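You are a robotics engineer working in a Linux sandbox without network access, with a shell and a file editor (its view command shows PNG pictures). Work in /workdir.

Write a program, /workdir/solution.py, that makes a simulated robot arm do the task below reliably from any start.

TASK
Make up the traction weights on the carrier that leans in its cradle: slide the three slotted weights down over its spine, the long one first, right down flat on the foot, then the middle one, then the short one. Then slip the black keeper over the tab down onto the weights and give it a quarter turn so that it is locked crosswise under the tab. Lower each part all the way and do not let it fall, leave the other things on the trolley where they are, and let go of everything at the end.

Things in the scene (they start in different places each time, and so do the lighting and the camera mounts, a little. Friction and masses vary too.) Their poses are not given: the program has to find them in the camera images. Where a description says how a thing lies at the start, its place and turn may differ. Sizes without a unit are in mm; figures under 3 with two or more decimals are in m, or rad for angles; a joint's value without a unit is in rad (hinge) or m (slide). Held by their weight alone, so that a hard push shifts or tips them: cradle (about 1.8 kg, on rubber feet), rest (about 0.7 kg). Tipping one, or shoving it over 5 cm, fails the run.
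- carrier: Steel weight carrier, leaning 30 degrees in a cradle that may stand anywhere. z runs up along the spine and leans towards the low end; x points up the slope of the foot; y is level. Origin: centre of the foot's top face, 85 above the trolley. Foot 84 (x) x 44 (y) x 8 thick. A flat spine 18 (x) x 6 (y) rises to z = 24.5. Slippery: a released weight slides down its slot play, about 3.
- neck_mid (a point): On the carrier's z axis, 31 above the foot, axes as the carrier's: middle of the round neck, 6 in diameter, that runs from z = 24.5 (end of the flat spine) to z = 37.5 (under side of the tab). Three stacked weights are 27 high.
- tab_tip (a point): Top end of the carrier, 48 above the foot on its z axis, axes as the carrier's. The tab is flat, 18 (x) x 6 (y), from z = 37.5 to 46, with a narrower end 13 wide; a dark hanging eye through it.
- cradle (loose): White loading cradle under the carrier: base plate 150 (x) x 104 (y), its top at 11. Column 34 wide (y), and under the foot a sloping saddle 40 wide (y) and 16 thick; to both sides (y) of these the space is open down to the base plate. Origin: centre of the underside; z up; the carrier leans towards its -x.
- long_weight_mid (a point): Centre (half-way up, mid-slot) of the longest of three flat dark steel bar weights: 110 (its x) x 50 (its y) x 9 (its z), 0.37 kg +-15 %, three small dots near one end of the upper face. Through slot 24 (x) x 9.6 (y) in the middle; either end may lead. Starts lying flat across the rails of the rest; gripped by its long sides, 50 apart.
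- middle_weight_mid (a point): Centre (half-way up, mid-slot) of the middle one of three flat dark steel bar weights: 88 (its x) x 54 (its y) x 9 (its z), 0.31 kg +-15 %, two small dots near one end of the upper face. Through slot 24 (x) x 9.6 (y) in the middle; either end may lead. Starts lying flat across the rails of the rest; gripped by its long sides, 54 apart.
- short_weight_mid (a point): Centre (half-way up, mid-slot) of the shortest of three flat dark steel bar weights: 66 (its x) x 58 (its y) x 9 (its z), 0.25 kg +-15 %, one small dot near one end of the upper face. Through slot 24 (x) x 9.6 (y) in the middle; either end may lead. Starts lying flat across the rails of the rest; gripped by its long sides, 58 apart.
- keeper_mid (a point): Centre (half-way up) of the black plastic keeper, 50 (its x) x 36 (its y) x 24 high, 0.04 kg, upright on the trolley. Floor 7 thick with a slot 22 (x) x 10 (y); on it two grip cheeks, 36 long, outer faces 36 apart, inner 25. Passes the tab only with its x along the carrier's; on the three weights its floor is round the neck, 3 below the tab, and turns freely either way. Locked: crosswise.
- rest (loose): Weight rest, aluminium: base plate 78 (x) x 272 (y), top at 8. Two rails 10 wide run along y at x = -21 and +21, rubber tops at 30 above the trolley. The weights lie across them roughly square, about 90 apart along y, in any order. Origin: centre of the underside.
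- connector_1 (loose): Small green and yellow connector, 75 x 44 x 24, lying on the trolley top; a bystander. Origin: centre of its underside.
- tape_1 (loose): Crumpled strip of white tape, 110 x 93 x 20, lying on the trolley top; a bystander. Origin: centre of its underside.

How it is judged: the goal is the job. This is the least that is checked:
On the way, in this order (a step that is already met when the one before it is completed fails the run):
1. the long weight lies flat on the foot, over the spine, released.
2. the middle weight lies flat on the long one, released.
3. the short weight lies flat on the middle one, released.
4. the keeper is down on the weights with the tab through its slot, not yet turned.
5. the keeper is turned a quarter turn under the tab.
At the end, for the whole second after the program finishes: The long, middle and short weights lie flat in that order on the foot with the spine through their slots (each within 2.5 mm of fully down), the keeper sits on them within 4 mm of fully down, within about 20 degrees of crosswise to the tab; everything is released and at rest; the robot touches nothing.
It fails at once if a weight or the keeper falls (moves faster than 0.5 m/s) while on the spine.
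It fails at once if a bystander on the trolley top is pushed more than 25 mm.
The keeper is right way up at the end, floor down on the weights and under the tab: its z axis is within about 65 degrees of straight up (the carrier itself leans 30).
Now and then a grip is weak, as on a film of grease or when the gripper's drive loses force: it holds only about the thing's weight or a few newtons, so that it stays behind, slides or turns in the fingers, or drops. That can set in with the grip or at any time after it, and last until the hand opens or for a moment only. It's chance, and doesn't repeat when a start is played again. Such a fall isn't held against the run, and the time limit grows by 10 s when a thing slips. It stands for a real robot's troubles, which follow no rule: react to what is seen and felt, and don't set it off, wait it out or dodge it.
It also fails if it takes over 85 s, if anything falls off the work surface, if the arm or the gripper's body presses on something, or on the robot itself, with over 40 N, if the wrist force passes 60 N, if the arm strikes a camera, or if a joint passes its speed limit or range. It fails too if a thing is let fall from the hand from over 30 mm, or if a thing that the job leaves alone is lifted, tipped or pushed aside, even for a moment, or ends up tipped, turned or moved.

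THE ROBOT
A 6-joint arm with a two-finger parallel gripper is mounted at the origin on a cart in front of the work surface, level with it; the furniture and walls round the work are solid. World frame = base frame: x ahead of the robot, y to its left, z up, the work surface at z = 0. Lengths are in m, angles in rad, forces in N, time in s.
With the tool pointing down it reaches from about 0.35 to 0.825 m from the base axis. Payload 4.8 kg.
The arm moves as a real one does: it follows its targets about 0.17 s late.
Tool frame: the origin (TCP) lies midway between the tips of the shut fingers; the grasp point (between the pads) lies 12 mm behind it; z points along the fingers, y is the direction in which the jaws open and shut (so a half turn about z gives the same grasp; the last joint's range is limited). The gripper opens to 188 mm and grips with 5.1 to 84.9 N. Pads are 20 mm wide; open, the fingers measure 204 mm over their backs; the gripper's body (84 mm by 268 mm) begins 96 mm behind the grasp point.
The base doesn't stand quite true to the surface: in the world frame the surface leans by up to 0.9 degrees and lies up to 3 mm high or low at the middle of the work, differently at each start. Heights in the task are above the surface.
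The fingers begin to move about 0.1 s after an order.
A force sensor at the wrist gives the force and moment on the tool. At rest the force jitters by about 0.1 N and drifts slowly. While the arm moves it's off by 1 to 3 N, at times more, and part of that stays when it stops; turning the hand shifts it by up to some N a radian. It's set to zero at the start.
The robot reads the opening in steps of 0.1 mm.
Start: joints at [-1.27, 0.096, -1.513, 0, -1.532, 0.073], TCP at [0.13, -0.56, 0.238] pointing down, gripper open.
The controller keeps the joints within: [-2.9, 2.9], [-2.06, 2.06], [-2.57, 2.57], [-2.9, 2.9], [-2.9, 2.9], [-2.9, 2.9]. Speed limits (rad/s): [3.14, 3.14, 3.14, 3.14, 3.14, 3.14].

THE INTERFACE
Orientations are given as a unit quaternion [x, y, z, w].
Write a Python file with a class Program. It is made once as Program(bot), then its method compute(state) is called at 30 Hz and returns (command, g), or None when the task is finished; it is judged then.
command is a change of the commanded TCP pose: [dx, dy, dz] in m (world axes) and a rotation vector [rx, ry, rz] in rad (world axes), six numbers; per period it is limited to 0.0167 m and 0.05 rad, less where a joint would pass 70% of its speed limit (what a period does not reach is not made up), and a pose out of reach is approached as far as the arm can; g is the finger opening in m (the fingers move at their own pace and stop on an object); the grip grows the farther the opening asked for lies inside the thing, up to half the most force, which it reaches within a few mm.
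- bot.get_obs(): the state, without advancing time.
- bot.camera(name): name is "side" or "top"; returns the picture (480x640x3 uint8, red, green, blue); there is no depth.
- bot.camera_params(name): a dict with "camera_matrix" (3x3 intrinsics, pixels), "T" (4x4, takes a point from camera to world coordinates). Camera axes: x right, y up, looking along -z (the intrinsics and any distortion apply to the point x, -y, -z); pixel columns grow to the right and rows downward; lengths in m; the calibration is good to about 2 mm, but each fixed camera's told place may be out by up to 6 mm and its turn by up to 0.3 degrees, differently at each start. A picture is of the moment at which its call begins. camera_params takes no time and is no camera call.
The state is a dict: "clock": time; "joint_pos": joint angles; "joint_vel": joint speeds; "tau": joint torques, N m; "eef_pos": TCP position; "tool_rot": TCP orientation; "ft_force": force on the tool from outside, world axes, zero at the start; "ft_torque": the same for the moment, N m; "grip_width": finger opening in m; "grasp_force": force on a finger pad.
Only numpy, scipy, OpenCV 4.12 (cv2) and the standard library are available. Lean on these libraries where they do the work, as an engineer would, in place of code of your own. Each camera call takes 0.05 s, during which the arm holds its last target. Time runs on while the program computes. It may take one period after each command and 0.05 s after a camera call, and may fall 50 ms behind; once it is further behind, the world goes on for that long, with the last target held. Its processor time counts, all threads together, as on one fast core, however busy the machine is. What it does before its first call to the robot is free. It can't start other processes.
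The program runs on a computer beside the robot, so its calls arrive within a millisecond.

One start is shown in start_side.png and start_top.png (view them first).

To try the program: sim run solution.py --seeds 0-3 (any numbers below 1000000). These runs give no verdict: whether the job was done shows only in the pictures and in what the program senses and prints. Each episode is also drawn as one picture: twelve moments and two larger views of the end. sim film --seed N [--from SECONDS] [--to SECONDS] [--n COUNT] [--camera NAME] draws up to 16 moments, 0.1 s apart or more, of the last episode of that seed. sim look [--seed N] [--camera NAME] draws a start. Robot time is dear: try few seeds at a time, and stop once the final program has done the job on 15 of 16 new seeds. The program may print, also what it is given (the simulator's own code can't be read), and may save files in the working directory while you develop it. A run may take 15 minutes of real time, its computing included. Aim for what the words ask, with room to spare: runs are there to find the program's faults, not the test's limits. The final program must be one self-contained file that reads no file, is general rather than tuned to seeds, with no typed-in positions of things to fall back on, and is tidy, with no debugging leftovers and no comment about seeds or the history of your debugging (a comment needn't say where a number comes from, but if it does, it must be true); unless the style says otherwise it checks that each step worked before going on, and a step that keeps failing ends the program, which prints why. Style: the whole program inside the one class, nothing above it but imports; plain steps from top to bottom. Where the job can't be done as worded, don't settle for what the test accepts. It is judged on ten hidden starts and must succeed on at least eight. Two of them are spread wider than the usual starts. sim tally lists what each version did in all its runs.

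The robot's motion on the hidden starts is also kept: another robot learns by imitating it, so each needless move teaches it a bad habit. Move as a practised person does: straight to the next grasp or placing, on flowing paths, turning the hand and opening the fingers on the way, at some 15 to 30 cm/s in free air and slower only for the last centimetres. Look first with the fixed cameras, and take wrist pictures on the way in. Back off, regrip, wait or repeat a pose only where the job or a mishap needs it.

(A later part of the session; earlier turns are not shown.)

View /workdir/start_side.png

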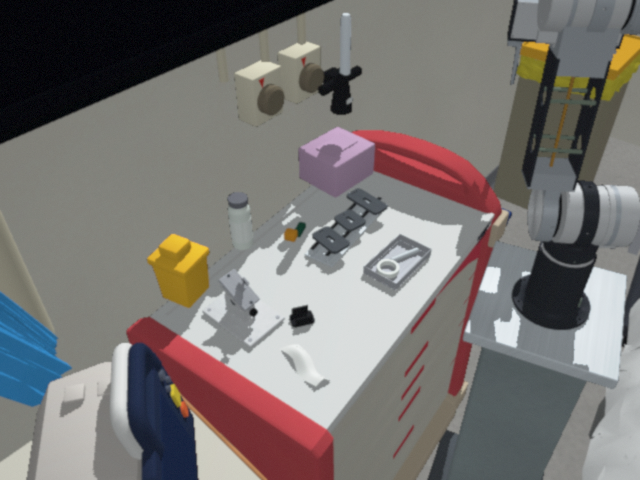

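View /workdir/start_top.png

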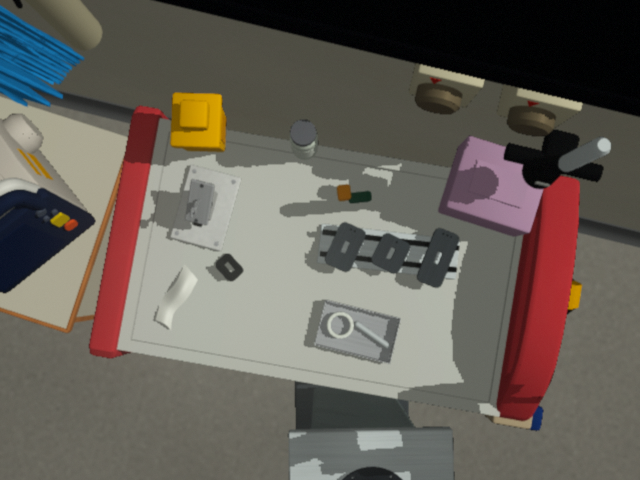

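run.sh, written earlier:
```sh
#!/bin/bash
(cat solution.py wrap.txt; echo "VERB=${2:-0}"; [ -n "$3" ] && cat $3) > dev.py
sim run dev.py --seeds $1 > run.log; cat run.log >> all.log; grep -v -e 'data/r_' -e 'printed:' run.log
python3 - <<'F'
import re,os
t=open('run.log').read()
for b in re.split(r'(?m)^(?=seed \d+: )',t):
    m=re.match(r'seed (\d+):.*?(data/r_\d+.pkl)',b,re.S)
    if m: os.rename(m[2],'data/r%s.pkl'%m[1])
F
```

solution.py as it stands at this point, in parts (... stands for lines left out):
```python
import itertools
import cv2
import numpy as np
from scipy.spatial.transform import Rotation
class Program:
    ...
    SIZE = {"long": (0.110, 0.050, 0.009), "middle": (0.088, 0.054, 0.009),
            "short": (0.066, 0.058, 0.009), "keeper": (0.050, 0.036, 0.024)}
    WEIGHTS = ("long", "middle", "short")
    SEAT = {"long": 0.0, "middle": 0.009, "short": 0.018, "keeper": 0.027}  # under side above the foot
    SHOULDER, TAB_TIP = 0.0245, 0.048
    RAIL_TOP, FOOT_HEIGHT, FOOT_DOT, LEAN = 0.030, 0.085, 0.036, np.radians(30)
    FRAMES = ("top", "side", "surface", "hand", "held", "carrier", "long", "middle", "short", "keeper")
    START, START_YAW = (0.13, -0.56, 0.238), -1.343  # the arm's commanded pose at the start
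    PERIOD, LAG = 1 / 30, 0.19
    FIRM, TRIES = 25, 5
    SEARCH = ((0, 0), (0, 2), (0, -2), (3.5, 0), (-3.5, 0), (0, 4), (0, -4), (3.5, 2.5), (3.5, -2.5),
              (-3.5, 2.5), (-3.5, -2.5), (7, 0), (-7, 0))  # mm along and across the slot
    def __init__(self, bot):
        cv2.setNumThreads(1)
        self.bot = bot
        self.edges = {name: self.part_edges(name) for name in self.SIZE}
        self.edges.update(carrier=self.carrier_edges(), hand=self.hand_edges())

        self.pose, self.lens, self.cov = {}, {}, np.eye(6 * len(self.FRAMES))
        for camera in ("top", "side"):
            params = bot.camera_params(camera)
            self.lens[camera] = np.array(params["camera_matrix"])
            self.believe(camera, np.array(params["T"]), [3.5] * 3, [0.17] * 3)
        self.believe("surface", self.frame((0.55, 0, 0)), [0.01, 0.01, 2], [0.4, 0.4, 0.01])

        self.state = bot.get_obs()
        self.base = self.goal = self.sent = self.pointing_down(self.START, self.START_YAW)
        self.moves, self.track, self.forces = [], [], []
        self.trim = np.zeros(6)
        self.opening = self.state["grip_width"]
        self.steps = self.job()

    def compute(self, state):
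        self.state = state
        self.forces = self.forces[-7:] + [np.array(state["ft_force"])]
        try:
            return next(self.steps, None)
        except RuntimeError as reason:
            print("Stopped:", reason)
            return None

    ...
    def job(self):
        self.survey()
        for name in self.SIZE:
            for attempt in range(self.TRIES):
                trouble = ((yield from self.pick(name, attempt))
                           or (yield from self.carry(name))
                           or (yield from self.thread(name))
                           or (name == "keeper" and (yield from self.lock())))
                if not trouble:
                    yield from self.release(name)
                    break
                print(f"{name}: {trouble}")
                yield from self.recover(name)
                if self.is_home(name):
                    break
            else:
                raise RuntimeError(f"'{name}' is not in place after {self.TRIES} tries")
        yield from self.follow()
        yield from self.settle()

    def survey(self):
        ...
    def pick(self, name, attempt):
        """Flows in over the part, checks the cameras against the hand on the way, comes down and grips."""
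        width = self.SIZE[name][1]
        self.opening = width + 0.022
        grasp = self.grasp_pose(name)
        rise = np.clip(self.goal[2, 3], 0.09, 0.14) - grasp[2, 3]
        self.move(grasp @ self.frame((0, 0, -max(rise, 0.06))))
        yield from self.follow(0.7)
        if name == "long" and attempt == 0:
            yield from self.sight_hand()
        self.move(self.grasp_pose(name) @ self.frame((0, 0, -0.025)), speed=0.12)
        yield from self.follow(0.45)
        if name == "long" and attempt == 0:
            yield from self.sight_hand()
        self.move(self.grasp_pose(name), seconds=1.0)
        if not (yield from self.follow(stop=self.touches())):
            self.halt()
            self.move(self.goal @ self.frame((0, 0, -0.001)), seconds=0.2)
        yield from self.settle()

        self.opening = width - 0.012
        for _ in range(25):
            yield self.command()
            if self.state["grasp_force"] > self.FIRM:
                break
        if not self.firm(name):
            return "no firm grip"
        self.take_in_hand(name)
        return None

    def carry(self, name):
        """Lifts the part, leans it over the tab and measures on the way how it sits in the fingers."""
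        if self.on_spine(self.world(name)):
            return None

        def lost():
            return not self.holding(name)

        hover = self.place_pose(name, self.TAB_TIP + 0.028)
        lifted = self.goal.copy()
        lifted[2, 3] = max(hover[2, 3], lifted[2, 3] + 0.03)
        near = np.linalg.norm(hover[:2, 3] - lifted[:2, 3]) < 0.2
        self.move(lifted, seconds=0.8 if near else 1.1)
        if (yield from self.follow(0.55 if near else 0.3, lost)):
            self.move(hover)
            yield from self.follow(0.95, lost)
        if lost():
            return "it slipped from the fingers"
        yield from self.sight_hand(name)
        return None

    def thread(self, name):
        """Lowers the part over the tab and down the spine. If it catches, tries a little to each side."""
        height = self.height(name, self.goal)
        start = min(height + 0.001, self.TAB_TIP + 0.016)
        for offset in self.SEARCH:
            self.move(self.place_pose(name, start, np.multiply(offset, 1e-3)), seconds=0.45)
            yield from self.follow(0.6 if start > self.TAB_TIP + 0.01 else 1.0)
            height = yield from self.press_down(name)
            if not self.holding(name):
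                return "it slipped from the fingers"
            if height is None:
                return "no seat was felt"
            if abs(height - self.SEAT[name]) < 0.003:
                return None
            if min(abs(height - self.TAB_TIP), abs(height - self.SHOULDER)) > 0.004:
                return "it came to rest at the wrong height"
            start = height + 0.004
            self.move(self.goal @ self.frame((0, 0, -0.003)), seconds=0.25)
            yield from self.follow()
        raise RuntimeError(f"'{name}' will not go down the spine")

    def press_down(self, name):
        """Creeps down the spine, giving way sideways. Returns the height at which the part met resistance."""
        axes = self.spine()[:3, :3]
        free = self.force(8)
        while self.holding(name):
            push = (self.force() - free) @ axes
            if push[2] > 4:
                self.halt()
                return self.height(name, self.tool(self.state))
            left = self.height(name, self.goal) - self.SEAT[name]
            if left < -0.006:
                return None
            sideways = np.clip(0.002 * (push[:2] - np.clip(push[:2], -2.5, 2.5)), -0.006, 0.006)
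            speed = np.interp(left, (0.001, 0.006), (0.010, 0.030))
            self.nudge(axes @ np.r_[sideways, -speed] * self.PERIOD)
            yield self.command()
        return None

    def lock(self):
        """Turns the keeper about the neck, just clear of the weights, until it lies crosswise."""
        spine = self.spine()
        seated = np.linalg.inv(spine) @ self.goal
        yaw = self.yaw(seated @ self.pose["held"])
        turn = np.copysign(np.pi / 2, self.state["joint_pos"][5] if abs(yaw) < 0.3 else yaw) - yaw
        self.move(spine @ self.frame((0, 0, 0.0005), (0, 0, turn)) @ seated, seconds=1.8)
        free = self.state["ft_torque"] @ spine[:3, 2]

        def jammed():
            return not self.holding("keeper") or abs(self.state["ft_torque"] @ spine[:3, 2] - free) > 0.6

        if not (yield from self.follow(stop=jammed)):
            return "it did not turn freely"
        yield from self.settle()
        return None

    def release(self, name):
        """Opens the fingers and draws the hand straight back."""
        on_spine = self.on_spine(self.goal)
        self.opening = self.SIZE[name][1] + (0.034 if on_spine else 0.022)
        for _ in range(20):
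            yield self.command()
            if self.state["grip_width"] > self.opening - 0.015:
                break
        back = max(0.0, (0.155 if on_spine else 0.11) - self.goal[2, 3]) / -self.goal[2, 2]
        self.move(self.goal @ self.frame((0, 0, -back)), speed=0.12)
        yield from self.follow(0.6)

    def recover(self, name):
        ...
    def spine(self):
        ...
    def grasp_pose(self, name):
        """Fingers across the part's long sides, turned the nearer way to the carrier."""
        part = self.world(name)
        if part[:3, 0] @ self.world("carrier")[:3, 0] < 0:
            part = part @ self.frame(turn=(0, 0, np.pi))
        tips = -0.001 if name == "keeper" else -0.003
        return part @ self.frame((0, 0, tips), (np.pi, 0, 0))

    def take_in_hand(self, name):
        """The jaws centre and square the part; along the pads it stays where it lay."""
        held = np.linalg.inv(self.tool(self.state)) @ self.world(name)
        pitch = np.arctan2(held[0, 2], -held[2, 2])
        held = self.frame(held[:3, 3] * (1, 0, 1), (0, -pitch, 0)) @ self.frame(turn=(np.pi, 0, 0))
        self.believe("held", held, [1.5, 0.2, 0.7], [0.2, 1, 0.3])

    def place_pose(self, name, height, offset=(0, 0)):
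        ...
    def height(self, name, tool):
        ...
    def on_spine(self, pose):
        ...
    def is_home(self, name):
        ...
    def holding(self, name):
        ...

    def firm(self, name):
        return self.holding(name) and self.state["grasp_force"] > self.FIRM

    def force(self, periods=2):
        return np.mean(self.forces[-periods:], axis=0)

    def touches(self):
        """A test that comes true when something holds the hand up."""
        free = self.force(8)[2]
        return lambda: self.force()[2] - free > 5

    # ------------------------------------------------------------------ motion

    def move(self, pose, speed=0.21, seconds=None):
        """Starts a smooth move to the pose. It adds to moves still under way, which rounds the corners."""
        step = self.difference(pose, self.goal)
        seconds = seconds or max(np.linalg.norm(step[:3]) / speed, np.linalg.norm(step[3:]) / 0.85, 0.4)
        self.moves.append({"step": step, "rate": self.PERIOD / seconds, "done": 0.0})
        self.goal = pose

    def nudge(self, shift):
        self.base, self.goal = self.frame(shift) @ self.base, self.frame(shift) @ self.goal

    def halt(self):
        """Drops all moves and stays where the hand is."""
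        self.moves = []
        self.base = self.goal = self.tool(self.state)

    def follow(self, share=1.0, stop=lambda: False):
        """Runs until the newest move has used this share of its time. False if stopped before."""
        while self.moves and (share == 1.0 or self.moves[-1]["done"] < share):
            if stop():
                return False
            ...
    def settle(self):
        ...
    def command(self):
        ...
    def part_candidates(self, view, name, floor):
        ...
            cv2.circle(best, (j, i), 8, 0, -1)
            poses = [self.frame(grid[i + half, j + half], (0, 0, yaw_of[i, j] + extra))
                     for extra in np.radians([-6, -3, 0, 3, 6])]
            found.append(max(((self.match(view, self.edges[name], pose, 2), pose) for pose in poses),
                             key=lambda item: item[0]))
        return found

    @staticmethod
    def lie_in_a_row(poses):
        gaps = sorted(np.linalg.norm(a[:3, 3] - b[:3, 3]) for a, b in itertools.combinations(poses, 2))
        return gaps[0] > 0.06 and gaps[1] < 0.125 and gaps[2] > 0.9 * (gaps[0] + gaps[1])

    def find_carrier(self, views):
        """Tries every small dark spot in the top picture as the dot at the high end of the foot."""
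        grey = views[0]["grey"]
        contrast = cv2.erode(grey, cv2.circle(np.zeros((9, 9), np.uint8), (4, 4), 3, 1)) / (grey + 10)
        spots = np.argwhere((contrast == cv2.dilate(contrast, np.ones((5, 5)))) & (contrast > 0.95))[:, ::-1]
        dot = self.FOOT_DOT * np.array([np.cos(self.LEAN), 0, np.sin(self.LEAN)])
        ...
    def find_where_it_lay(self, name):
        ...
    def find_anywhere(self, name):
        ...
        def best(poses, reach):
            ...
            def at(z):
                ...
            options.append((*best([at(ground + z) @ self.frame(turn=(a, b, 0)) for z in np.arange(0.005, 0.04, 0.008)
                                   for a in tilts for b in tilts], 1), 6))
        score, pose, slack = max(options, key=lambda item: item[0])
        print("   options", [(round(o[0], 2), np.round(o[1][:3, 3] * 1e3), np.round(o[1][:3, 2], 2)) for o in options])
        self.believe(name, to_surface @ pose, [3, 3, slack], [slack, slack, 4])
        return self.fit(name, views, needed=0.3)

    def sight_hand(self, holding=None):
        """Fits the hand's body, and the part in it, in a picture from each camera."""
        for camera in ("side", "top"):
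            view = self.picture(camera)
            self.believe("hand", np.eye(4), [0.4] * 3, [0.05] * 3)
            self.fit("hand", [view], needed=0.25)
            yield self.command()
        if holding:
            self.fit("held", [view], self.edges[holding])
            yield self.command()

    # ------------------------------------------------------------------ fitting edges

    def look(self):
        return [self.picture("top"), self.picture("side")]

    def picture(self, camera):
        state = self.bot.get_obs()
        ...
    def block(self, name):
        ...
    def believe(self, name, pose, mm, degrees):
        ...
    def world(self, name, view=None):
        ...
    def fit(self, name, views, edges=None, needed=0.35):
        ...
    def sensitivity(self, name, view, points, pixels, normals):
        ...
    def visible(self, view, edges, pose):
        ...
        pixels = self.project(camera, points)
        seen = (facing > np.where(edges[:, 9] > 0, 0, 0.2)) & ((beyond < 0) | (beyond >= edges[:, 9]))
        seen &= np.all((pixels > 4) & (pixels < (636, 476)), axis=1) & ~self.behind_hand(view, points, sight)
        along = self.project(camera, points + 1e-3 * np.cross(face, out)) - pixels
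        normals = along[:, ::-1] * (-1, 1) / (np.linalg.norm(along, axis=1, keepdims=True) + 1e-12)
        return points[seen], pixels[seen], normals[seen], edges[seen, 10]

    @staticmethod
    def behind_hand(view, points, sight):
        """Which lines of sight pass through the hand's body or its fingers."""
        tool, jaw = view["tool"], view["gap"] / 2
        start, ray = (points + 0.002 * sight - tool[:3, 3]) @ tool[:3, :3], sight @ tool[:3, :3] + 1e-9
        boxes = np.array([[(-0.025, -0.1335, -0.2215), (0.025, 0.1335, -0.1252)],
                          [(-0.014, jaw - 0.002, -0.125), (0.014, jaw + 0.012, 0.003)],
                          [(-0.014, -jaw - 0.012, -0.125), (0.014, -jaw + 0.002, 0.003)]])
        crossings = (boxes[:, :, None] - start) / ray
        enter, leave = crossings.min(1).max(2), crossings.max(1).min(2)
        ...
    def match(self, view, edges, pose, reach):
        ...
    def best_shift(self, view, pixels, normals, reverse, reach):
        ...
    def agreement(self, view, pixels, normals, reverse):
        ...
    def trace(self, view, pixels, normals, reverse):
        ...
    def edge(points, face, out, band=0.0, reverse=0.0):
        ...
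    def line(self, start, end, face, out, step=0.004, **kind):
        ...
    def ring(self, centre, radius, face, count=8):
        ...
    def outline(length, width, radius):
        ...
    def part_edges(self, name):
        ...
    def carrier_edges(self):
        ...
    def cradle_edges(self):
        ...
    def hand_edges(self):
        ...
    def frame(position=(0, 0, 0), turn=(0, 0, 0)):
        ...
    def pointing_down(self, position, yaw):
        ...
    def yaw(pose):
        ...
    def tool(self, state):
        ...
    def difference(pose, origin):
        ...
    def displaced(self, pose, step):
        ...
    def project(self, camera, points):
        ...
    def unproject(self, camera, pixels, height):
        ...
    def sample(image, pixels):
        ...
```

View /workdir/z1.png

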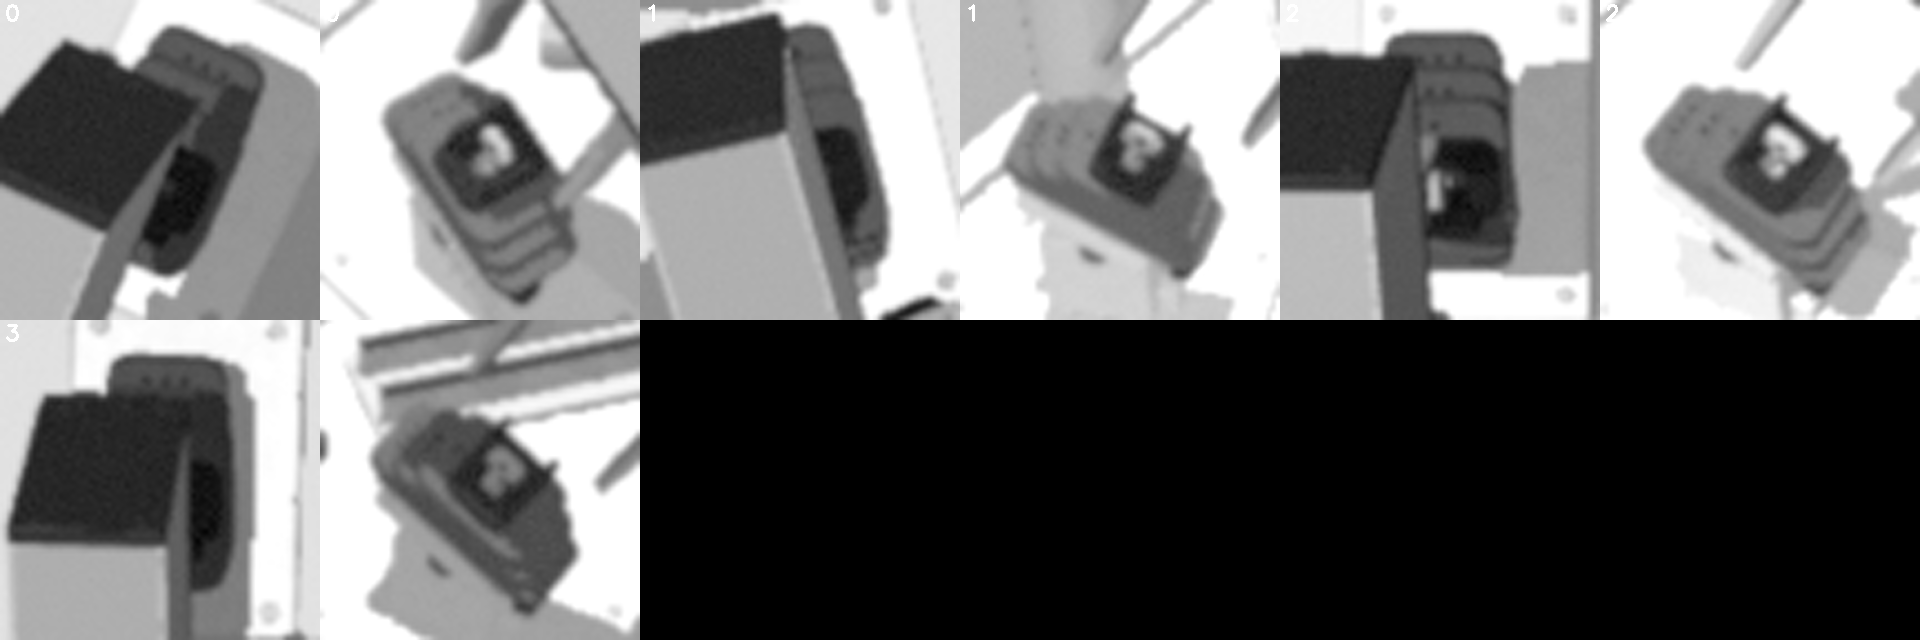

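```bash
cd /workdir; cat > ed.py <<'E'
s=open('solution.py').read()
def rep(a,b):
    global s
    assert s.count(a)==1,(s.count(a),a)
    s=s.replace(a,b)
def between(a,b,new):
    global s
    i=s.index(a);j=s.index(b,i);s=s[:i]+new+s[j:]
def save(): open('solution.py','w').write(s)
E
python3 - <<'E'
from ed import *
between('    def lock(self):','    def release(','''    def lock(self):
        """Turns the keeper about the neck until it lies crosswise, giving way to any pressure on it."""
        spine = self.spine()
        axes = spine[:3, :3]
        self.nudge(0.001 * axes[:, 2])
        seated = np.linalg.inv(spine) @ self.goal
        yaw = self.yaw(seated @ self.pose["held"])
        turn = np.copysign(np.pi / 2, self.state["joint_pos"][5] if abs(yaw) < 0.3 else yaw) - yaw
        self.move(spine @ self.frame(turn=(0, 0, turn)) @ seated, seconds=1.8)
        free_twist = self.state["ft_torque"] @ axes[:, 2]
        while self.moves:
            if not self.holding("keeper") or abs(self.state["ft_torque"] @ axes[:, 2] - free_twist) > 0.6:
                return "it did not turn freely"
            self.nudge(self.give_way(self.force() - self.free, 4) * self.PERIOD)
            yield self.command()
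        yield from self.settle()
        return None if self.holding("keeper") else "it slipped while being turned"

''')
between('    def press_down(','    def lock(','''    def press_down(self, name):
        """Creeps down the spine, giving way sideways. Returns the height at which the part met resistance."""
        axes = self.spine()[:3, :3]
        while self.holding(name):
            push = (self.force() - self.free) @ axes
            if push[2] > 4:
                self.halt(self.tool(self.state))
                return self.height(name, self.goal)
            left = self.height(name, self.goal) - self.SEAT[name]
            if left < -0.006:
                return None
            speed = np.interp(left, (0.001, 0.006), (0.010, 0.030))
            self.nudge(axes @ np.r_[self.give_way(push[:2], 2.5), -speed] * self.PERIOD)
            yield self.command()
        return None

''')
between('    def thread(','    def press_down(','''    def thread(self, name):
        """Lowers the part over the tab and down the spine. If it catches, tries a little to each side."""
        start = min(self.height(name, self.goal) + 0.002, self.TAB_TIP + 0.016)
        for offset in self.SEARCH:
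            self.move(self.place_pose(name, start, np.multiply(offset, 1e-3)), seconds=0.45)
            yield from self.follow(0.6 if start > self.TAB_TIP + 0.01 else 1.0)
            if start > self.TAB_TIP + 0.01:
                self.free = self.force(8)
            height = yield from self.press_down(name)
            if not self.holding(name):
                return "it slipped from the fingers"
            if height is None:
                return "no seat was felt"
            leeway = 0.009 if self.slid else 0.0
            if -0.003 < height - self.SEAT[name] < 0.003 + (leeway if name == "keeper" else 0):
                return None
            on_tab = height > self.TAB_TIP - 0.005
            on_shoulder = name != "keeper" and abs(height - self.SHOULDER) < 0.003 and not self.slid
            if not (on_tab or on_shoulder):
                return "it came to rest at an unexpected height"
            start = height + 0.004
            self.move(self.goal @ self.frame((0, 0, -0.003)), seconds=0.25)
            yield from self.follow()
        raise RuntimeError(f"'{name}' will not go down the spine")

''')
rep('''        if not (yield from self.follow(stop=self.touches())):
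            self.halt()
            self.move(self.goal @ self.frame((0, 0, -0.001)), seconds=0.2)
        yield from self.settle()
''','''        self.free, grasp = self.force(8), self.goal
        if not (yield from self.follow(stop=lambda: self.force()[2] - self.free[2] > 5)):
            self.halt(self.tool(self.state))
            if np.linalg.norm(self.goal[:3, 3] - grasp[:3, 3]) > 0.0045:
                self.hindered += 1
                return "a finger landed on something"
            self.move(self.goal @ self.frame((0, 0, -0.001)), seconds=0.2)
        yield from self.settle()
''')
rep('''    def touches(self):
        """A test that comes true when something holds the hand up."""
        free = self.force(8)[2]
        return lambda: self.force()[2] - free > 5
''','''    @staticmethod
    def give_way(push, tolerated):
        """The velocity with which to yield to the part of a force that is more than tolerated."""
        return np.clip(0.001 * (push - np.clip(push, -tolerated, tolerated)), -0.005, 0.005)
''')
rep('''    def halt(self):
        """Drops all moves and stays where the hand is."""
        self.moves = []
        self.base = self.goal = self.tool(self.state)
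''','''    def halt(self, pose):
        """Drops all moves and stays at this pose."""
        self.moves = []
        self.base = self.goal = pose
''')
rep('''        self.halt()
        place =''','''        self.halt(self.track[-1][1] if self.moves else self.goal)
        place =''')
rep('''        self.trim = np.zeros(6)
''','''        self.trim = np.zeros(6)
        self.free = np.zeros(3)  # the wrist force with nothing touched
        self.slid = False  # whether the grip has been weak since the fingers closed
        self.hindered = 0  # how often a finger found no room beside the present part
''')
rep('''        try:
            return next(''','''        self.slid = self.slid or state["grasp_force"] < self.FIRM
        try:
            return next(''')
rep('''        for name in self.SIZE:
            for attempt''','''        for name in self.SIZE:
            self.hindered = 0
            for attempt''')
rep('''        self.believe("held", held, [1.5, 0.2, 0.7], [0.2, 1, 0.3])
''','''        self.believe("held", held, [1.5, 0.2, 0.7], [0.2, 1, 0.3])
        self.slid = False
''')
rep('''        return part @ self.frame((0, 0, tips), (np.pi, 0, 0))
''','''        along = (0, 1, -1)[self.hindered % 3] * (self.SIZE[name][0] / 2 - 0.02)
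        grasp = part @ self.frame((along, 0, tips), (np.pi, 0, 0))
        reach = (0.01, self.SIZE[name][1] / 2 + 0.017)
        lowest = (np.linalg.inv(self.pose["surface"]) @ grasp)[2, 3] - np.abs(grasp[2, :2]) @ reach
        return grasp @ self.frame((0, 0, min(0.0, lowest - 0.001)))
''')
rep('''        yield from self.sight_hand(name)
        return None
''','''        view = yield from self.sight_hand()
        self.sight_held(name, view)
        return None
''')
between('    def sight_hand(','    # ------------------------------------------------------------------ fitting','''    def sight_hand(self):
        """Fits the hand's body in a picture from each camera. Returns the picture from the top."""
        for camera in ("side", "top"):
            view = self.picture(camera)
            self.believe("hand", np.eye(4), [0.4] * 3, [0.05] * 3)
            self.fit("hand", [view], needed=0.25)
            yield self.command()
        return view

    def sight_held(self, name, view):
        """Measures how the part sits in the fingers; it may have slid or turned between the pads."""
        if not self.slid and self.fit("held", [view], self.edges[name], needed=0.45):
            return
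        self.slid, held = True, self.pose["held"]
        poses = [self.frame((x, 0, 0.002), (0, pitch, 0)) @ held
                 for x in np.arange(-0.015, 0.016, 0.003) for pitch in np.radians(np.arange(-30, 31, 6))]
        pose = max(poses, key=lambda pose: self.match(view, self.edges[name], view["tool"] @ pose, 0)
                   - 0.15 * abs(pose[2, 0] - held[2, 0]))
        self.believe("held", pose, [3, 0.2, 1.5], [0.2, 3, 0.3])
        if not self.fit("held", [view], self.edges[name], needed=0.4):
            self.pose["held"] = held

''')
save()
E
cat > drop.txt <<'E'
import random
_c2=Program.compute
def compute2(s,st):
    r=_c2(s,st)
    if r is None: return r
    if not hasattr(s,'D'):
        rng=random.Random(int(abs(s.pose['top'][0,3])*1e7)+SALT); s.D={n:rng.uniform(*WHEN) for n in PARTS}; s.t0=None; s.until=0
    ph=s.phase.split(' ')
    if ph[0]=='pick': s.t0=st['clock']
    elif ph[0] in('carry','thread','press_down') and ph[1] in s.D and st['clock']-s.t0>s.D[ph[1]]:
        s.say('   DROP',s.phase,np.round(st['eef_pos']*1e3)); del s.D[ph[1]]; s.until=st['clock']+.2; s.gw=s.SIZE[ph[1]][1]+.002
    if st['clock']<s.until: return r[0],s.gw
    return r
Program.compute=compute2
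E
(cat drop.txt; echo "SALT=0;WHEN=(.6,2.8);PARTS=('long','keeper')") > d1.txt; ./run.sh 4-9 0 d1.txt
```

```text
seed 4: ran (57.5 s, 1.82 s of it while the program computed)
  peaks (forces smoothed over 0.04 s; joint_speed as a share of its limit): {'wrist_N': 17.97, 'joint_speed': 0.56}
    7.74    DROP thread long [549. 319. 155.]
    7.88    WEAK thread long f 0.0 [550. 320. 154.]
    8.11 press_down long -> None xy [-0.5  1.3] F [-0.6  0.4 -1.6]
    8.11 thread long -> it slipped from the fingers w 44.2 f 0.0
    long: it slipped from the fingers
       options [(np.float64(0.8), array([579., 320.,  85.]), array([-0.49,  0.02,  0.87])), (np.float64(1.76), array([427., 337.,   7.]), array([0., 0., 1.])), (np.float64(1.63), array([427., 336.,  12.]), array([0., 0., 1.])), (np.float64(1.29), array([555., -12.,  36.]), array([0., 0., 1.])), (np.float64(1.3), array([556., -13.,  19.]), array([-0.38,  0.14,  0.91]))]
    17.93 press_down long -> -0.8 xy [0.8 0.4] F [-3.3  0.2  2.1]
    25.39 press_down middle -> -0.8 xy [0.4 0.1] F [-3.1 -0.   1.2]
    32.06 press_down short -> -0.8 xy [-0.8 -0.6] F [-2.5 -0.1  3.7]
    35.59 pick keeper -> no firm grip w 24.0 f 0.0
    keeper: no firm grip
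    36.66   fit keeper side False ([0.26], 0.4) 
       options [(np.float64(0.84), array([565., 321., 129.]), array([-0.49,  0.02,  0.87])), (np.float64(1.84), array([330., 304.,  15.]), array([0., 0., 1.])), (np.float64(1.74), array([330., 303.,  20.]), array([ 0.17, -0.12,  0.98])), (np.float64(0.9), array([ 638., -347.,   43.]), array([0., 0., 1.])), (np.float64(1.24), array([ 640., -352.,   26.]), array([0.17, 0.56, 0.81]))]
    42.32    DROP carry keeper [465. 316. 161.]
    42.45    WEAK carry keeper f 0.0 [497. 317. 162.]
    42.82   fit held top False ([0.24], 0.0) [ 2.1  0.   1.5  0.  29.8 -0. ]
    43.12 press_down keeper -> None xy [-1.1  1. ] F [-0.1  0.7 -1.6]
    43.12 thread keeper -> it slipped from the fingers w 24.0 f 0.0
    keeper: it slipped from the fingers
       options [(np.float64(0.82), array([562., 321., 127.]), array([-0.49,  0.02,  0.87])), (np.float64(1.85), array([445., 380.,  14.]), array([0., 0., 1.])), (np.float64(1.73), array([445., 379.,  19.]), array([ 0.04, -0.2 ,  0.98])), (np.float64(0.96), array([369., -70.,  54.]), array([0., 0., 1.])), (np.float64(1.08), array([369., -70.,  52.]), array([-0.61,  0.32,  0.73]))]
    52.97 press_down keeper -> -0.3 xy [-0.1 -0.1] F [-1.3 -0.2  3.5]
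seed 5: ran (50.55 s, 2.42 s of it while the program computed)
  peaks (forces smoothed over 0.04 s; joint_speed as a share of its limit): {'wrist_N': 18.39, 'joint_speed': 0.52}
    8.00    DROP press_down long [442. 156. 124.]
    8.13    WEAK press_down long f 0.0 [444. 156. 121.]
    8.20 press_down long -> 38.7 xy [2.  0.7] F [ 0.4 -0.2  0.6]
    8.20 thread long -> it came to rest at an unexpected height w 51.7 f 0.0
    long: it came to rest at an unexpected height
       options [(np.float64(1.38), array([457., 153.,  85.]), array([-0.48,  0.11,  0.87])), (np.float64(1.17), array([ 400., -177.,   11.]), array([0., 0., 1.])), (np.float64(1.31), array([ 400., -173.,   29.]), array([0.49, 0.6 , 0.63])), (np.float64(1.18), array([367.,  86.,  14.]), array([0., 0., 1.])), (np.float64(1.21), array([367.,  86.,   8.]), array([-0.03, -0.21,  0.98]))]
    14.08    WEAK thread middle f 23.8 [425. 160. 152.]
    14.98 press_down middle -> 39.3 xy [ 0.4 -0.1] F [-3.8 -1.4  8. ]
    16.02 press_down middle -> 41.5 xy [-1.9  3.3] F [-2.1 -2.8  4.2]
    17.18 press_down middle -> 39.3 xy [ 0.4 -1.1] F [-1.8 -2.2  7.2]
    19.45 press_down middle -> 3.0 xy [ 3.5 -0.4] F [-2.8 -1.4  2.9]
    26.98 press_down short -> -0.3 xy [0.1 0. ] F [-2.4 -0.7  3.2]
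    32.45    DROP thread keeper [421. 161. 158.]
    32.58    WEAK thread keeper f 0.0 [422. 161. 157.]
    32.85 press_down keeper -> None xy [-0.5  0.6] F [-0.3 -0.3 -1.1]
    32.85 thread keeper -> it slipped from the fingers w 30.2 f 0.0
    keeper: it slipped from the fingers
       options [(np.float64(0.77), array([433., 159., 123.]), array([-0.48,  0.11,  0.87])), (np.float64(1.67), array([303., 189.,  12.]), array([0., 0., 1.])), (np.float64(1.67), array([303., 189.,  17.]), array([0.24, 0.17, 0.96])), (np.float64(0.98), array([ 647., -436.,    3.]), array([0., 0., 1.])), (np.float64(1.04), array([ 642., -425.,   32.]), array([-0.25,  0.15,  0.96]))]
    40.62 press_down keeper -> 10.2 xy [ 0.7 -0.2] F [-1.4 -1.4  8.4]
    40.62 thread keeper -> it came to rest at an unexpected height w 36.0 f 42.0
    keeper: it came to rest at an unexpected height
       options [(np.float64(1.47), array([435., 158., 124.]), array([-0.48,  0.11,  0.87])), (np.float64(1.38), array([ 421., -179.,    7.]), array([0., 0., 1.])), (np.float64(1.43), array([ 421., -178.,   12.]), array([-0.39, -0.39,  0.83])), (np.float64(1.19), array([439., 164.,  22.]), array([0., 0., 1.])), (np.float64(1.25), array([439., 164.,  24.]), array([0.27, 0.36, 0.89]))]
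    45.73 press_down keeper -> 10.4 xy [-1.6 -1.3] F [-1.9  0.5  4.9]
    45.73 thread keeper -> it came to rest at an unexpected height w 35.4 f 41.5
    keeper: it came to rest at an unexpected height
       options [(np.float64(1.48), array([438., 157., 126.]), array([-0.48,  0.11,  0.87])), (np.float64(1.23), array([442., 161.,  22.]), array([0., 0., 1.])), (np.float64(1.27), array([442., 161.,  24.]), array([-0.3 , -0.34,  0.89])), (np.float64(0.99), array([ 430., -304.,    5.]), array([0., 0., 1.])), (np.float64(1.07), array([ 430., -303.,   10.]), array([-0.11, -0.58,  0.81]))]
    47.43   fit keeper top False ([0.37, 0.3], 2.4) 
       options [(np.float64(1.48), array([438., 157., 126.]), array([-0.48,  0.11,  0.87])), (np.float64(1.24), array([442., 161.,  22.]), array([0., 0., 1.])), (np.float64(1.27), array([442., 161.,  24.]), array([-0.3 , -0.34,  0.89])), (np.float64(0.98), array([492., 145.,  50.]), array([0., 0., 1.])), (np.float64(0.97), array([492., 145.,  48.]), array([-0.26, -0.13,  0.96]))]
    48.73   fit keeper top False ([0.44, 0.17], 0.7) 
    Stopped: 'keeper' is lost or lies so that it cannot be taken
seed 6: ran (49.95 s, 2.07 s of it while the program computed)
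  peaks (forces smoothed over 0.04 s; joint_speed as a share of its limit): {'wrist_N': 10.16, 'joint_speed': 0.58}
    6.47    DROP carry long [476.  36. 159.]
    6.61    WEAK carry long f 0.0 [489.  76. 159.]
    6.84 carry long -> it slipped from the fingers w 44.2 f 0.0
    long: it slipped from the fingers
       options [(np.float64(0.82), array([595., 321.,  85.]), array([-0.48,  0.07,  0.87])), (np.float64(1.78), array([512., 125.,   6.]), array([0., 0., 1.])), (np.float64(1.72), array([511., 125.,  11.]), array([0., 0., 1.])), (np.float64(1.03), array([487., -31.,  16.]), array([0., 0., 1.])), (np.float64(1.13), array([487., -31.,  18.]), array([-0.07, -0.4 ,  0.91]))]
    16.35 press_down long -> -0.7 xy [-0.8 -0.7] F [-3.8 -0.8  2.1]
    22.32   fit held top False ([0.38], 1.0) [-2.1  0.  -3.   0.  -0.3  0. ]
    25.02 press_down middle -> -2.6 xy [-0.5 -0.3] F [-3.2 -0.7  1.4]
    30.15   fit held top False ([0.43], 0.6) [-0.2  0.  -3.2  0.   0.  -0. ]
    32.35 press_down short -> -0.4 xy [ 0.1 -0.2] F [-2.7 -0.8  2.5]
    36.48 pick keeper -> no firm grip w 24.0 f 0.0
    keeper: no firm grip
    37.52   fit keeper side False ([0.21], 0.3) 
       options [(np.float64(0.75), array([580., 323., 128.]), array([-0.48,  0.07,  0.87])), (np.float64(1.86), array([327., 228.,  17.]), array([0., 0., 1.])), (np.float64(1.73), array([328., 228.,  22.]), array([ 0.15, -0.15,  0.98])), (np.float64(1.31), array([ 424., -171.,   13.]), array([0., 0., 1.])), (np.float64(1.29), array([ 424., -166.,   42.]), array([ 0.39, -0.22,  0.89]))]
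    44.15    DROP carry keeper [555. 318. 161.]
    44.33    WEAK thread keeper f 0.0 [563. 322. 162.]
    44.53 press_down keeper -> None xy [-1.2 -0.4] F [-1.1  0.2 -1. ]
    44.53 thread keeper -> it slipped from the fingers w 30.2 f 0.0
    keeper: it slipped from the fingers
       options [(np.float64(0.75), array([582., 323., 130.]), array([-0.48,  0.07,  0.87])), (np.float64(1.06), array([454.,  -3.,  44.]), array([0., 0., 1.])), (np.float64(1.03), array([454.,  -3.,  51.]), array([ 0.52, -0.28,  0.81])), (np.float64(0.61), array([ 646., -433.,    9.]), array([0., 0., 1.])), (np.float64(0.6), array([ 645., -432.,   14.]), array([-0.21,  0.03,  0.98]))]
    46.83   fit keeper top False ([0.26, 0.3], 0.5) 
       options [(np.float64(0.75), array([580., 323., 128.]), array([-0.48,  0.07,  0.87])), (np.float64(0.83), array([ 646., -433.,    9.]), array([0., 0., 1.])), (np.float64(0.83), array([ 644., -429.,   22.]), array([ 0.07, -0.19,  0.98])), (np.float64(0.92), array([698., 119.,  22.]), array([0., 0., 1.])), (np.float64(0.91), array([697., 119.,  24.]), array([-0.21, -0.  ,  0.98]))]
    48.13   fit keeper top False ([0.33, 0.21], 1.0) 
    Stopped: 'keeper' is lost or lies so that it cannot be taken
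seed 7: ran (48.35 s, 1.78 s of it while the program computed)
  peaks (forces smoothed over 0.04 s; joint_speed as a share of its limit): {'wrist_N': 10.49, 'joint_speed': 0.58}
    8.13    DROP press_down long [547. 299. 139.]
    8.27    WEAK press_down long f 0.0 [549. 298. 135.]
    8.50 press_down long -> None xy [ 0.9 -0.1] F [-1.3  0.3 -1.2]
    8.50 thread long -> it slipped from the fingers w 44.2 f 0.0
    long: it slipped from the fingers
       options [(np.float64(1.53), array([571., 292.,  90.]), array([-0.48,  0.14,  0.87])), (np.float64(1.1), array([406., -93.,   4.]), array([0., 0., 1.])), (np.float64(1.11), array([406., -92.,   9.]), array([0.42, 0.16, 0.89])), (np.float64(1.09), array([451.,  95.,   5.]), array([0., 0., 1.])), (np.float64(1.05), array([451.,  95.,  10.]), array([0.21, 0.01, 0.98]))]
    17.80 press_down middle -> 1.8 xy [0.1 0.1] F [-3.8 -0.6  2.9]
    24.73 press_down short -> 1.6 xy [ 0. -0.] F [-3.7 -1.2  2.7]
    27.80    WEAK carry keeper f 10.1 [406. 181.  12.]
    27.97 carry keeper -> it slipped from the fingers w 29.1 f 0.0
    keeper: it slipped from the fingers
       options [(np.float64(0.74), array([547., 299., 127.]), array([-0.48,  0.14,  0.87])), (np.float64(1.71), array([406., 180.,  13.]), array([0., 0., 1.])), (np.float64(1.64), array([406., 180.,  18.]), array([ 0.21, -0.03,  0.98])), (np.float64(1.09), array([ 430., -139.,   11.]), array([0., 0., 1.])), (np.float64(1.18), array([ 430., -138.,   16.]), array([ 0.02, -0.41,  0.91]))]
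    33.73    DROP carry keeper [471. 232. 158.]
    33.86    WEAK carry keeper f 0.0 [500. 260. 158.]
    34.12   fit held top False ([0.17], 0.8) [8.8 0.  0.6 0.  6.  0. ]
    34.42 press_down keeper -> None xy [-0.8 -2. ] F [-1.4  0.2 -1.2]
    34.42 thread keeper -> it slipped from the fingers w 24.0 f 0.0
    keeper: it slipped from the fingers
       options [(np.float64(0.72), array([548., 299., 127.]), array([-0.48,  0.14,  0.87])), (np.float64(1.86), array([412., 222.,  13.]), array([0., 0., 1.])), (np.float64(1.77), array([412., 222.,  18.]), array([ 0.01, -0.21,  0.98])), (np.float64(1.21), array([436., -71.,  22.]), array([0., 0., 1.])), (np.float64(1.28), array([436., -71.,  16.]), array([-0.07,  0.4 ,  0.91]))]
    43.82 press_down keeper -> 1.5 xy [ 0.3 -0.1] F [-2.1 -0.1  2.9]
seed 8: ran (41.93 s, 1.77 s of it while the program computed)
  peaks (forces smoothed over 0.04 s; joint_speed as a share of its limit): {'wrist_N': 13.06, 'joint_speed': 0.5}
    7.21    DROP thread long [482. 175. 151.]
    7.34    WEAK press_down long f 0.0 [484. 176. 150.]
    7.61 press_down long -> None xy [-0.3  0.6] F [0.3 1.  0.2]
    7.61 thread long -> it slipped from the fingers w 44.2 f 0.0
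    long: it slipped from the fingers
       options [(np.float64(0.82), array([512., 167.,  85.]), array([-0.46,  0.17,  0.87])), (np.float64(1.72), array([342., 213.,   5.]), array([0., 0., 1.])), (np.float64(1.64), array([342., 213.,  10.]), array([0., 0., 1.])), (np.float64(1.35), array([522.,  -3.,  34.]), array([0., 0., 1.])), (np.float64(1.33), array([523.,  -4.,  25.]), array([ 0.19, -0.09,  0.98]))]
    16.88 press_down long -> -0.3 xy [0.3 0.1] F [-2.2 -0.3  2.7]
    24.94 press_down middle -> -0.9 xy [0.2 0.1] F [-2.2 -0.2  3.4]
    32.01 press_down short -> -0.8 xy [0.4 0.1] F [-1.5 -0.1  5.1]
    36.67    DROP carry keeper [447. 221. 157.]
    36.81    WEAK carry keeper f 0.0 [457. 205. 157.]
    37.04 carry keeper -> it slipped from the fingers w 30.2 f 0.0
    keeper: it slipped from the fingers
       options [(np.float64(0.68), array([489., 175., 123.]), array([-0.47,  0.17,  0.87])), (np.float64(1.04), array([453., -64.,  50.]), array([0., 0., 1.])), (np.float64(1.1), array([453., -64.,  48.]), array([ 0.55, -0.2 ,  0.81])), (np.float64(0.82), array([ 644., -348.,   40.]), array([0., 0., 1.])), (np.float64(0.99), array([ 645., -351.,   31.]), array([ 0.56, -0.17,  0.81]))]
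    38.84   fit keeper top False ([0.76], 0.0) 
       options [(np.float64(0.68), array([491., 174., 124.]), array([-0.47,  0.17,  0.87])), (np.float64(0.83), array([ 644., -351.,   40.]), array([0., 0., 1.])), (np.float64(0.95), array([ 647., -356.,   23.]), array([ 0.55, -0.2 ,  0.81])), (np.float64(0.94), array([ 289., -272.,   22.]), array([0., 0., 1.])), (np.float64(1.0), array([ 288., -274.,   16.]), array([-0.12, -0.39,  0.91]))]
    40.13   fit keeper top False ([0.27, 0.65], 58.8) 
    Stopped: 'keeper' is lost or lies so that it cannot be taken
seed 9: ran (41.98 s, 1.72 s of it while the program computed)
  peaks (forces smoothed over 0.04 s; joint_speed as a share of its limit): {'wrist_N': 22.59, 'joint_speed': 0.63}
    5.83    DROP carry long [ 470. -124.  121.]
    5.97    WEAK carry long f 0.0 [476. -90. 138.]
    6.23 carry long -> it slipped from the fingers w 44.2 f 0.0
    long: it slipped from the fingers
       options [(np.float64(0.86), array([559., 150.,  84.]), array([-0.49, -0.05,  0.87])), (np.float64(1.61), array([579., -42.,   4.]), array([0., 0., 1.])), (np.float64(1.57), array([578., -41.,   9.]), array([0., 0., 1.])), (np.float64(1.19), array([599., -22.,  14.]), array([0., 0., 1.])), (np.float64(1.17), array([599., -23.,   8.]), array([ 0.13, -0.16,  0.98]))]
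    15.56 press_down long -> -0.6 xy [1.3 0.1] F [-3.9 -0.3 -0.4]
    20.26   fit held top False ([0.26], 1.5) [ 0.4  0.  -3.2 -0.  -0.  -0. ]
    20.26   fit held top False ([0.27], 0.2) [-2.6  0.  -1.2 -0.  -0.  -0. ]
    22.73 press_down middle -> 0.3 xy [ 0.5 -0.2] F [-4.5 -0.2  1.7]
    27.16   fit held top False ([0.42], 0.3) [-0.1  0.  -3.2 -0.  -0.  -0. ]
    29.46 press_down short -> -1.5 xy [-0.2 -0.3] F [-3.3 -0.2  1.5]
    34.23    DROP press_down keeper [533. 147. 145.]
    34.36    WEAK press_down keeper f 0.0 [535. 147. 141.]
    34.62 press_down keeper -> 21.2 xy [ 0.4 -0. ] F [-2.   0.   6.2]
    34.79    WEAK thread keeper f 13.3 [540. 148. 133.]
    36.96 press_down keeper -> None xy [0.5 2.3] F [-1.  -1.1 -0.7]
    36.96 thread keeper -> no seat was felt w 36.0 f 5.6
    keeper: no seat was felt
       options [(np.float64(1.18), array([536., 147., 121.]), array([-0.49, -0.05,  0.87])), (np.float64(1.09), array([545., 152.,  21.]), array([0., 0., 1.])), (np.float64(1.08), array([545., 152.,  15.]), array([-0.21, -0.01,  0.98])), (np.float64(0.93), array([ 642., -341.,   51.]), array([0., 0., 1.])), (np.float64(1.05), array([ 645., -347.,   33.]), array([ 0.56, -0.17,  0.81]))]
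    38.89   fit keeper top False ([0.27, 0.25], 1.9) 
       options [(np.float64(1.17), array([536., 147., 121.]), array([-0.49, -0.05,  0.87])), (np.float64(1.1), array([545., 152.,  21.]), array([0., 0., 1.])), (np.float64(1.1), array([545., 152.,  15.]), array([-0.21, -0.01,  0.98])), (np.float64(0.89), array([ 644., -344.,   42.]), array([0., 0., 1.])), (np.float64(1.04), array([ 646., -350.,   25.]), array([ 0.51, -0.29,  0.81]))]
    40.20   fit keeper top False ([0.27, 0.21], 2.8) 
    Stopped: 'keeper' is lost or lies so that it cannot be taken
seed 4 drawn, picture: /workdir/pics/film_39_4.png
seed 5 drawn, picture: /workdir/pics/film_39_5.png
seed 6 drawn, picture: /workdir/pics/film_39_6.png
seed 7 drawn, picture: /workdir/pics/film_39_7.png
seed 8 drawn, picture: /workdir/pics/film_39_8.png
seed 9 drawn, picture: /workdir/pics/film_39_9.png
6 run
```

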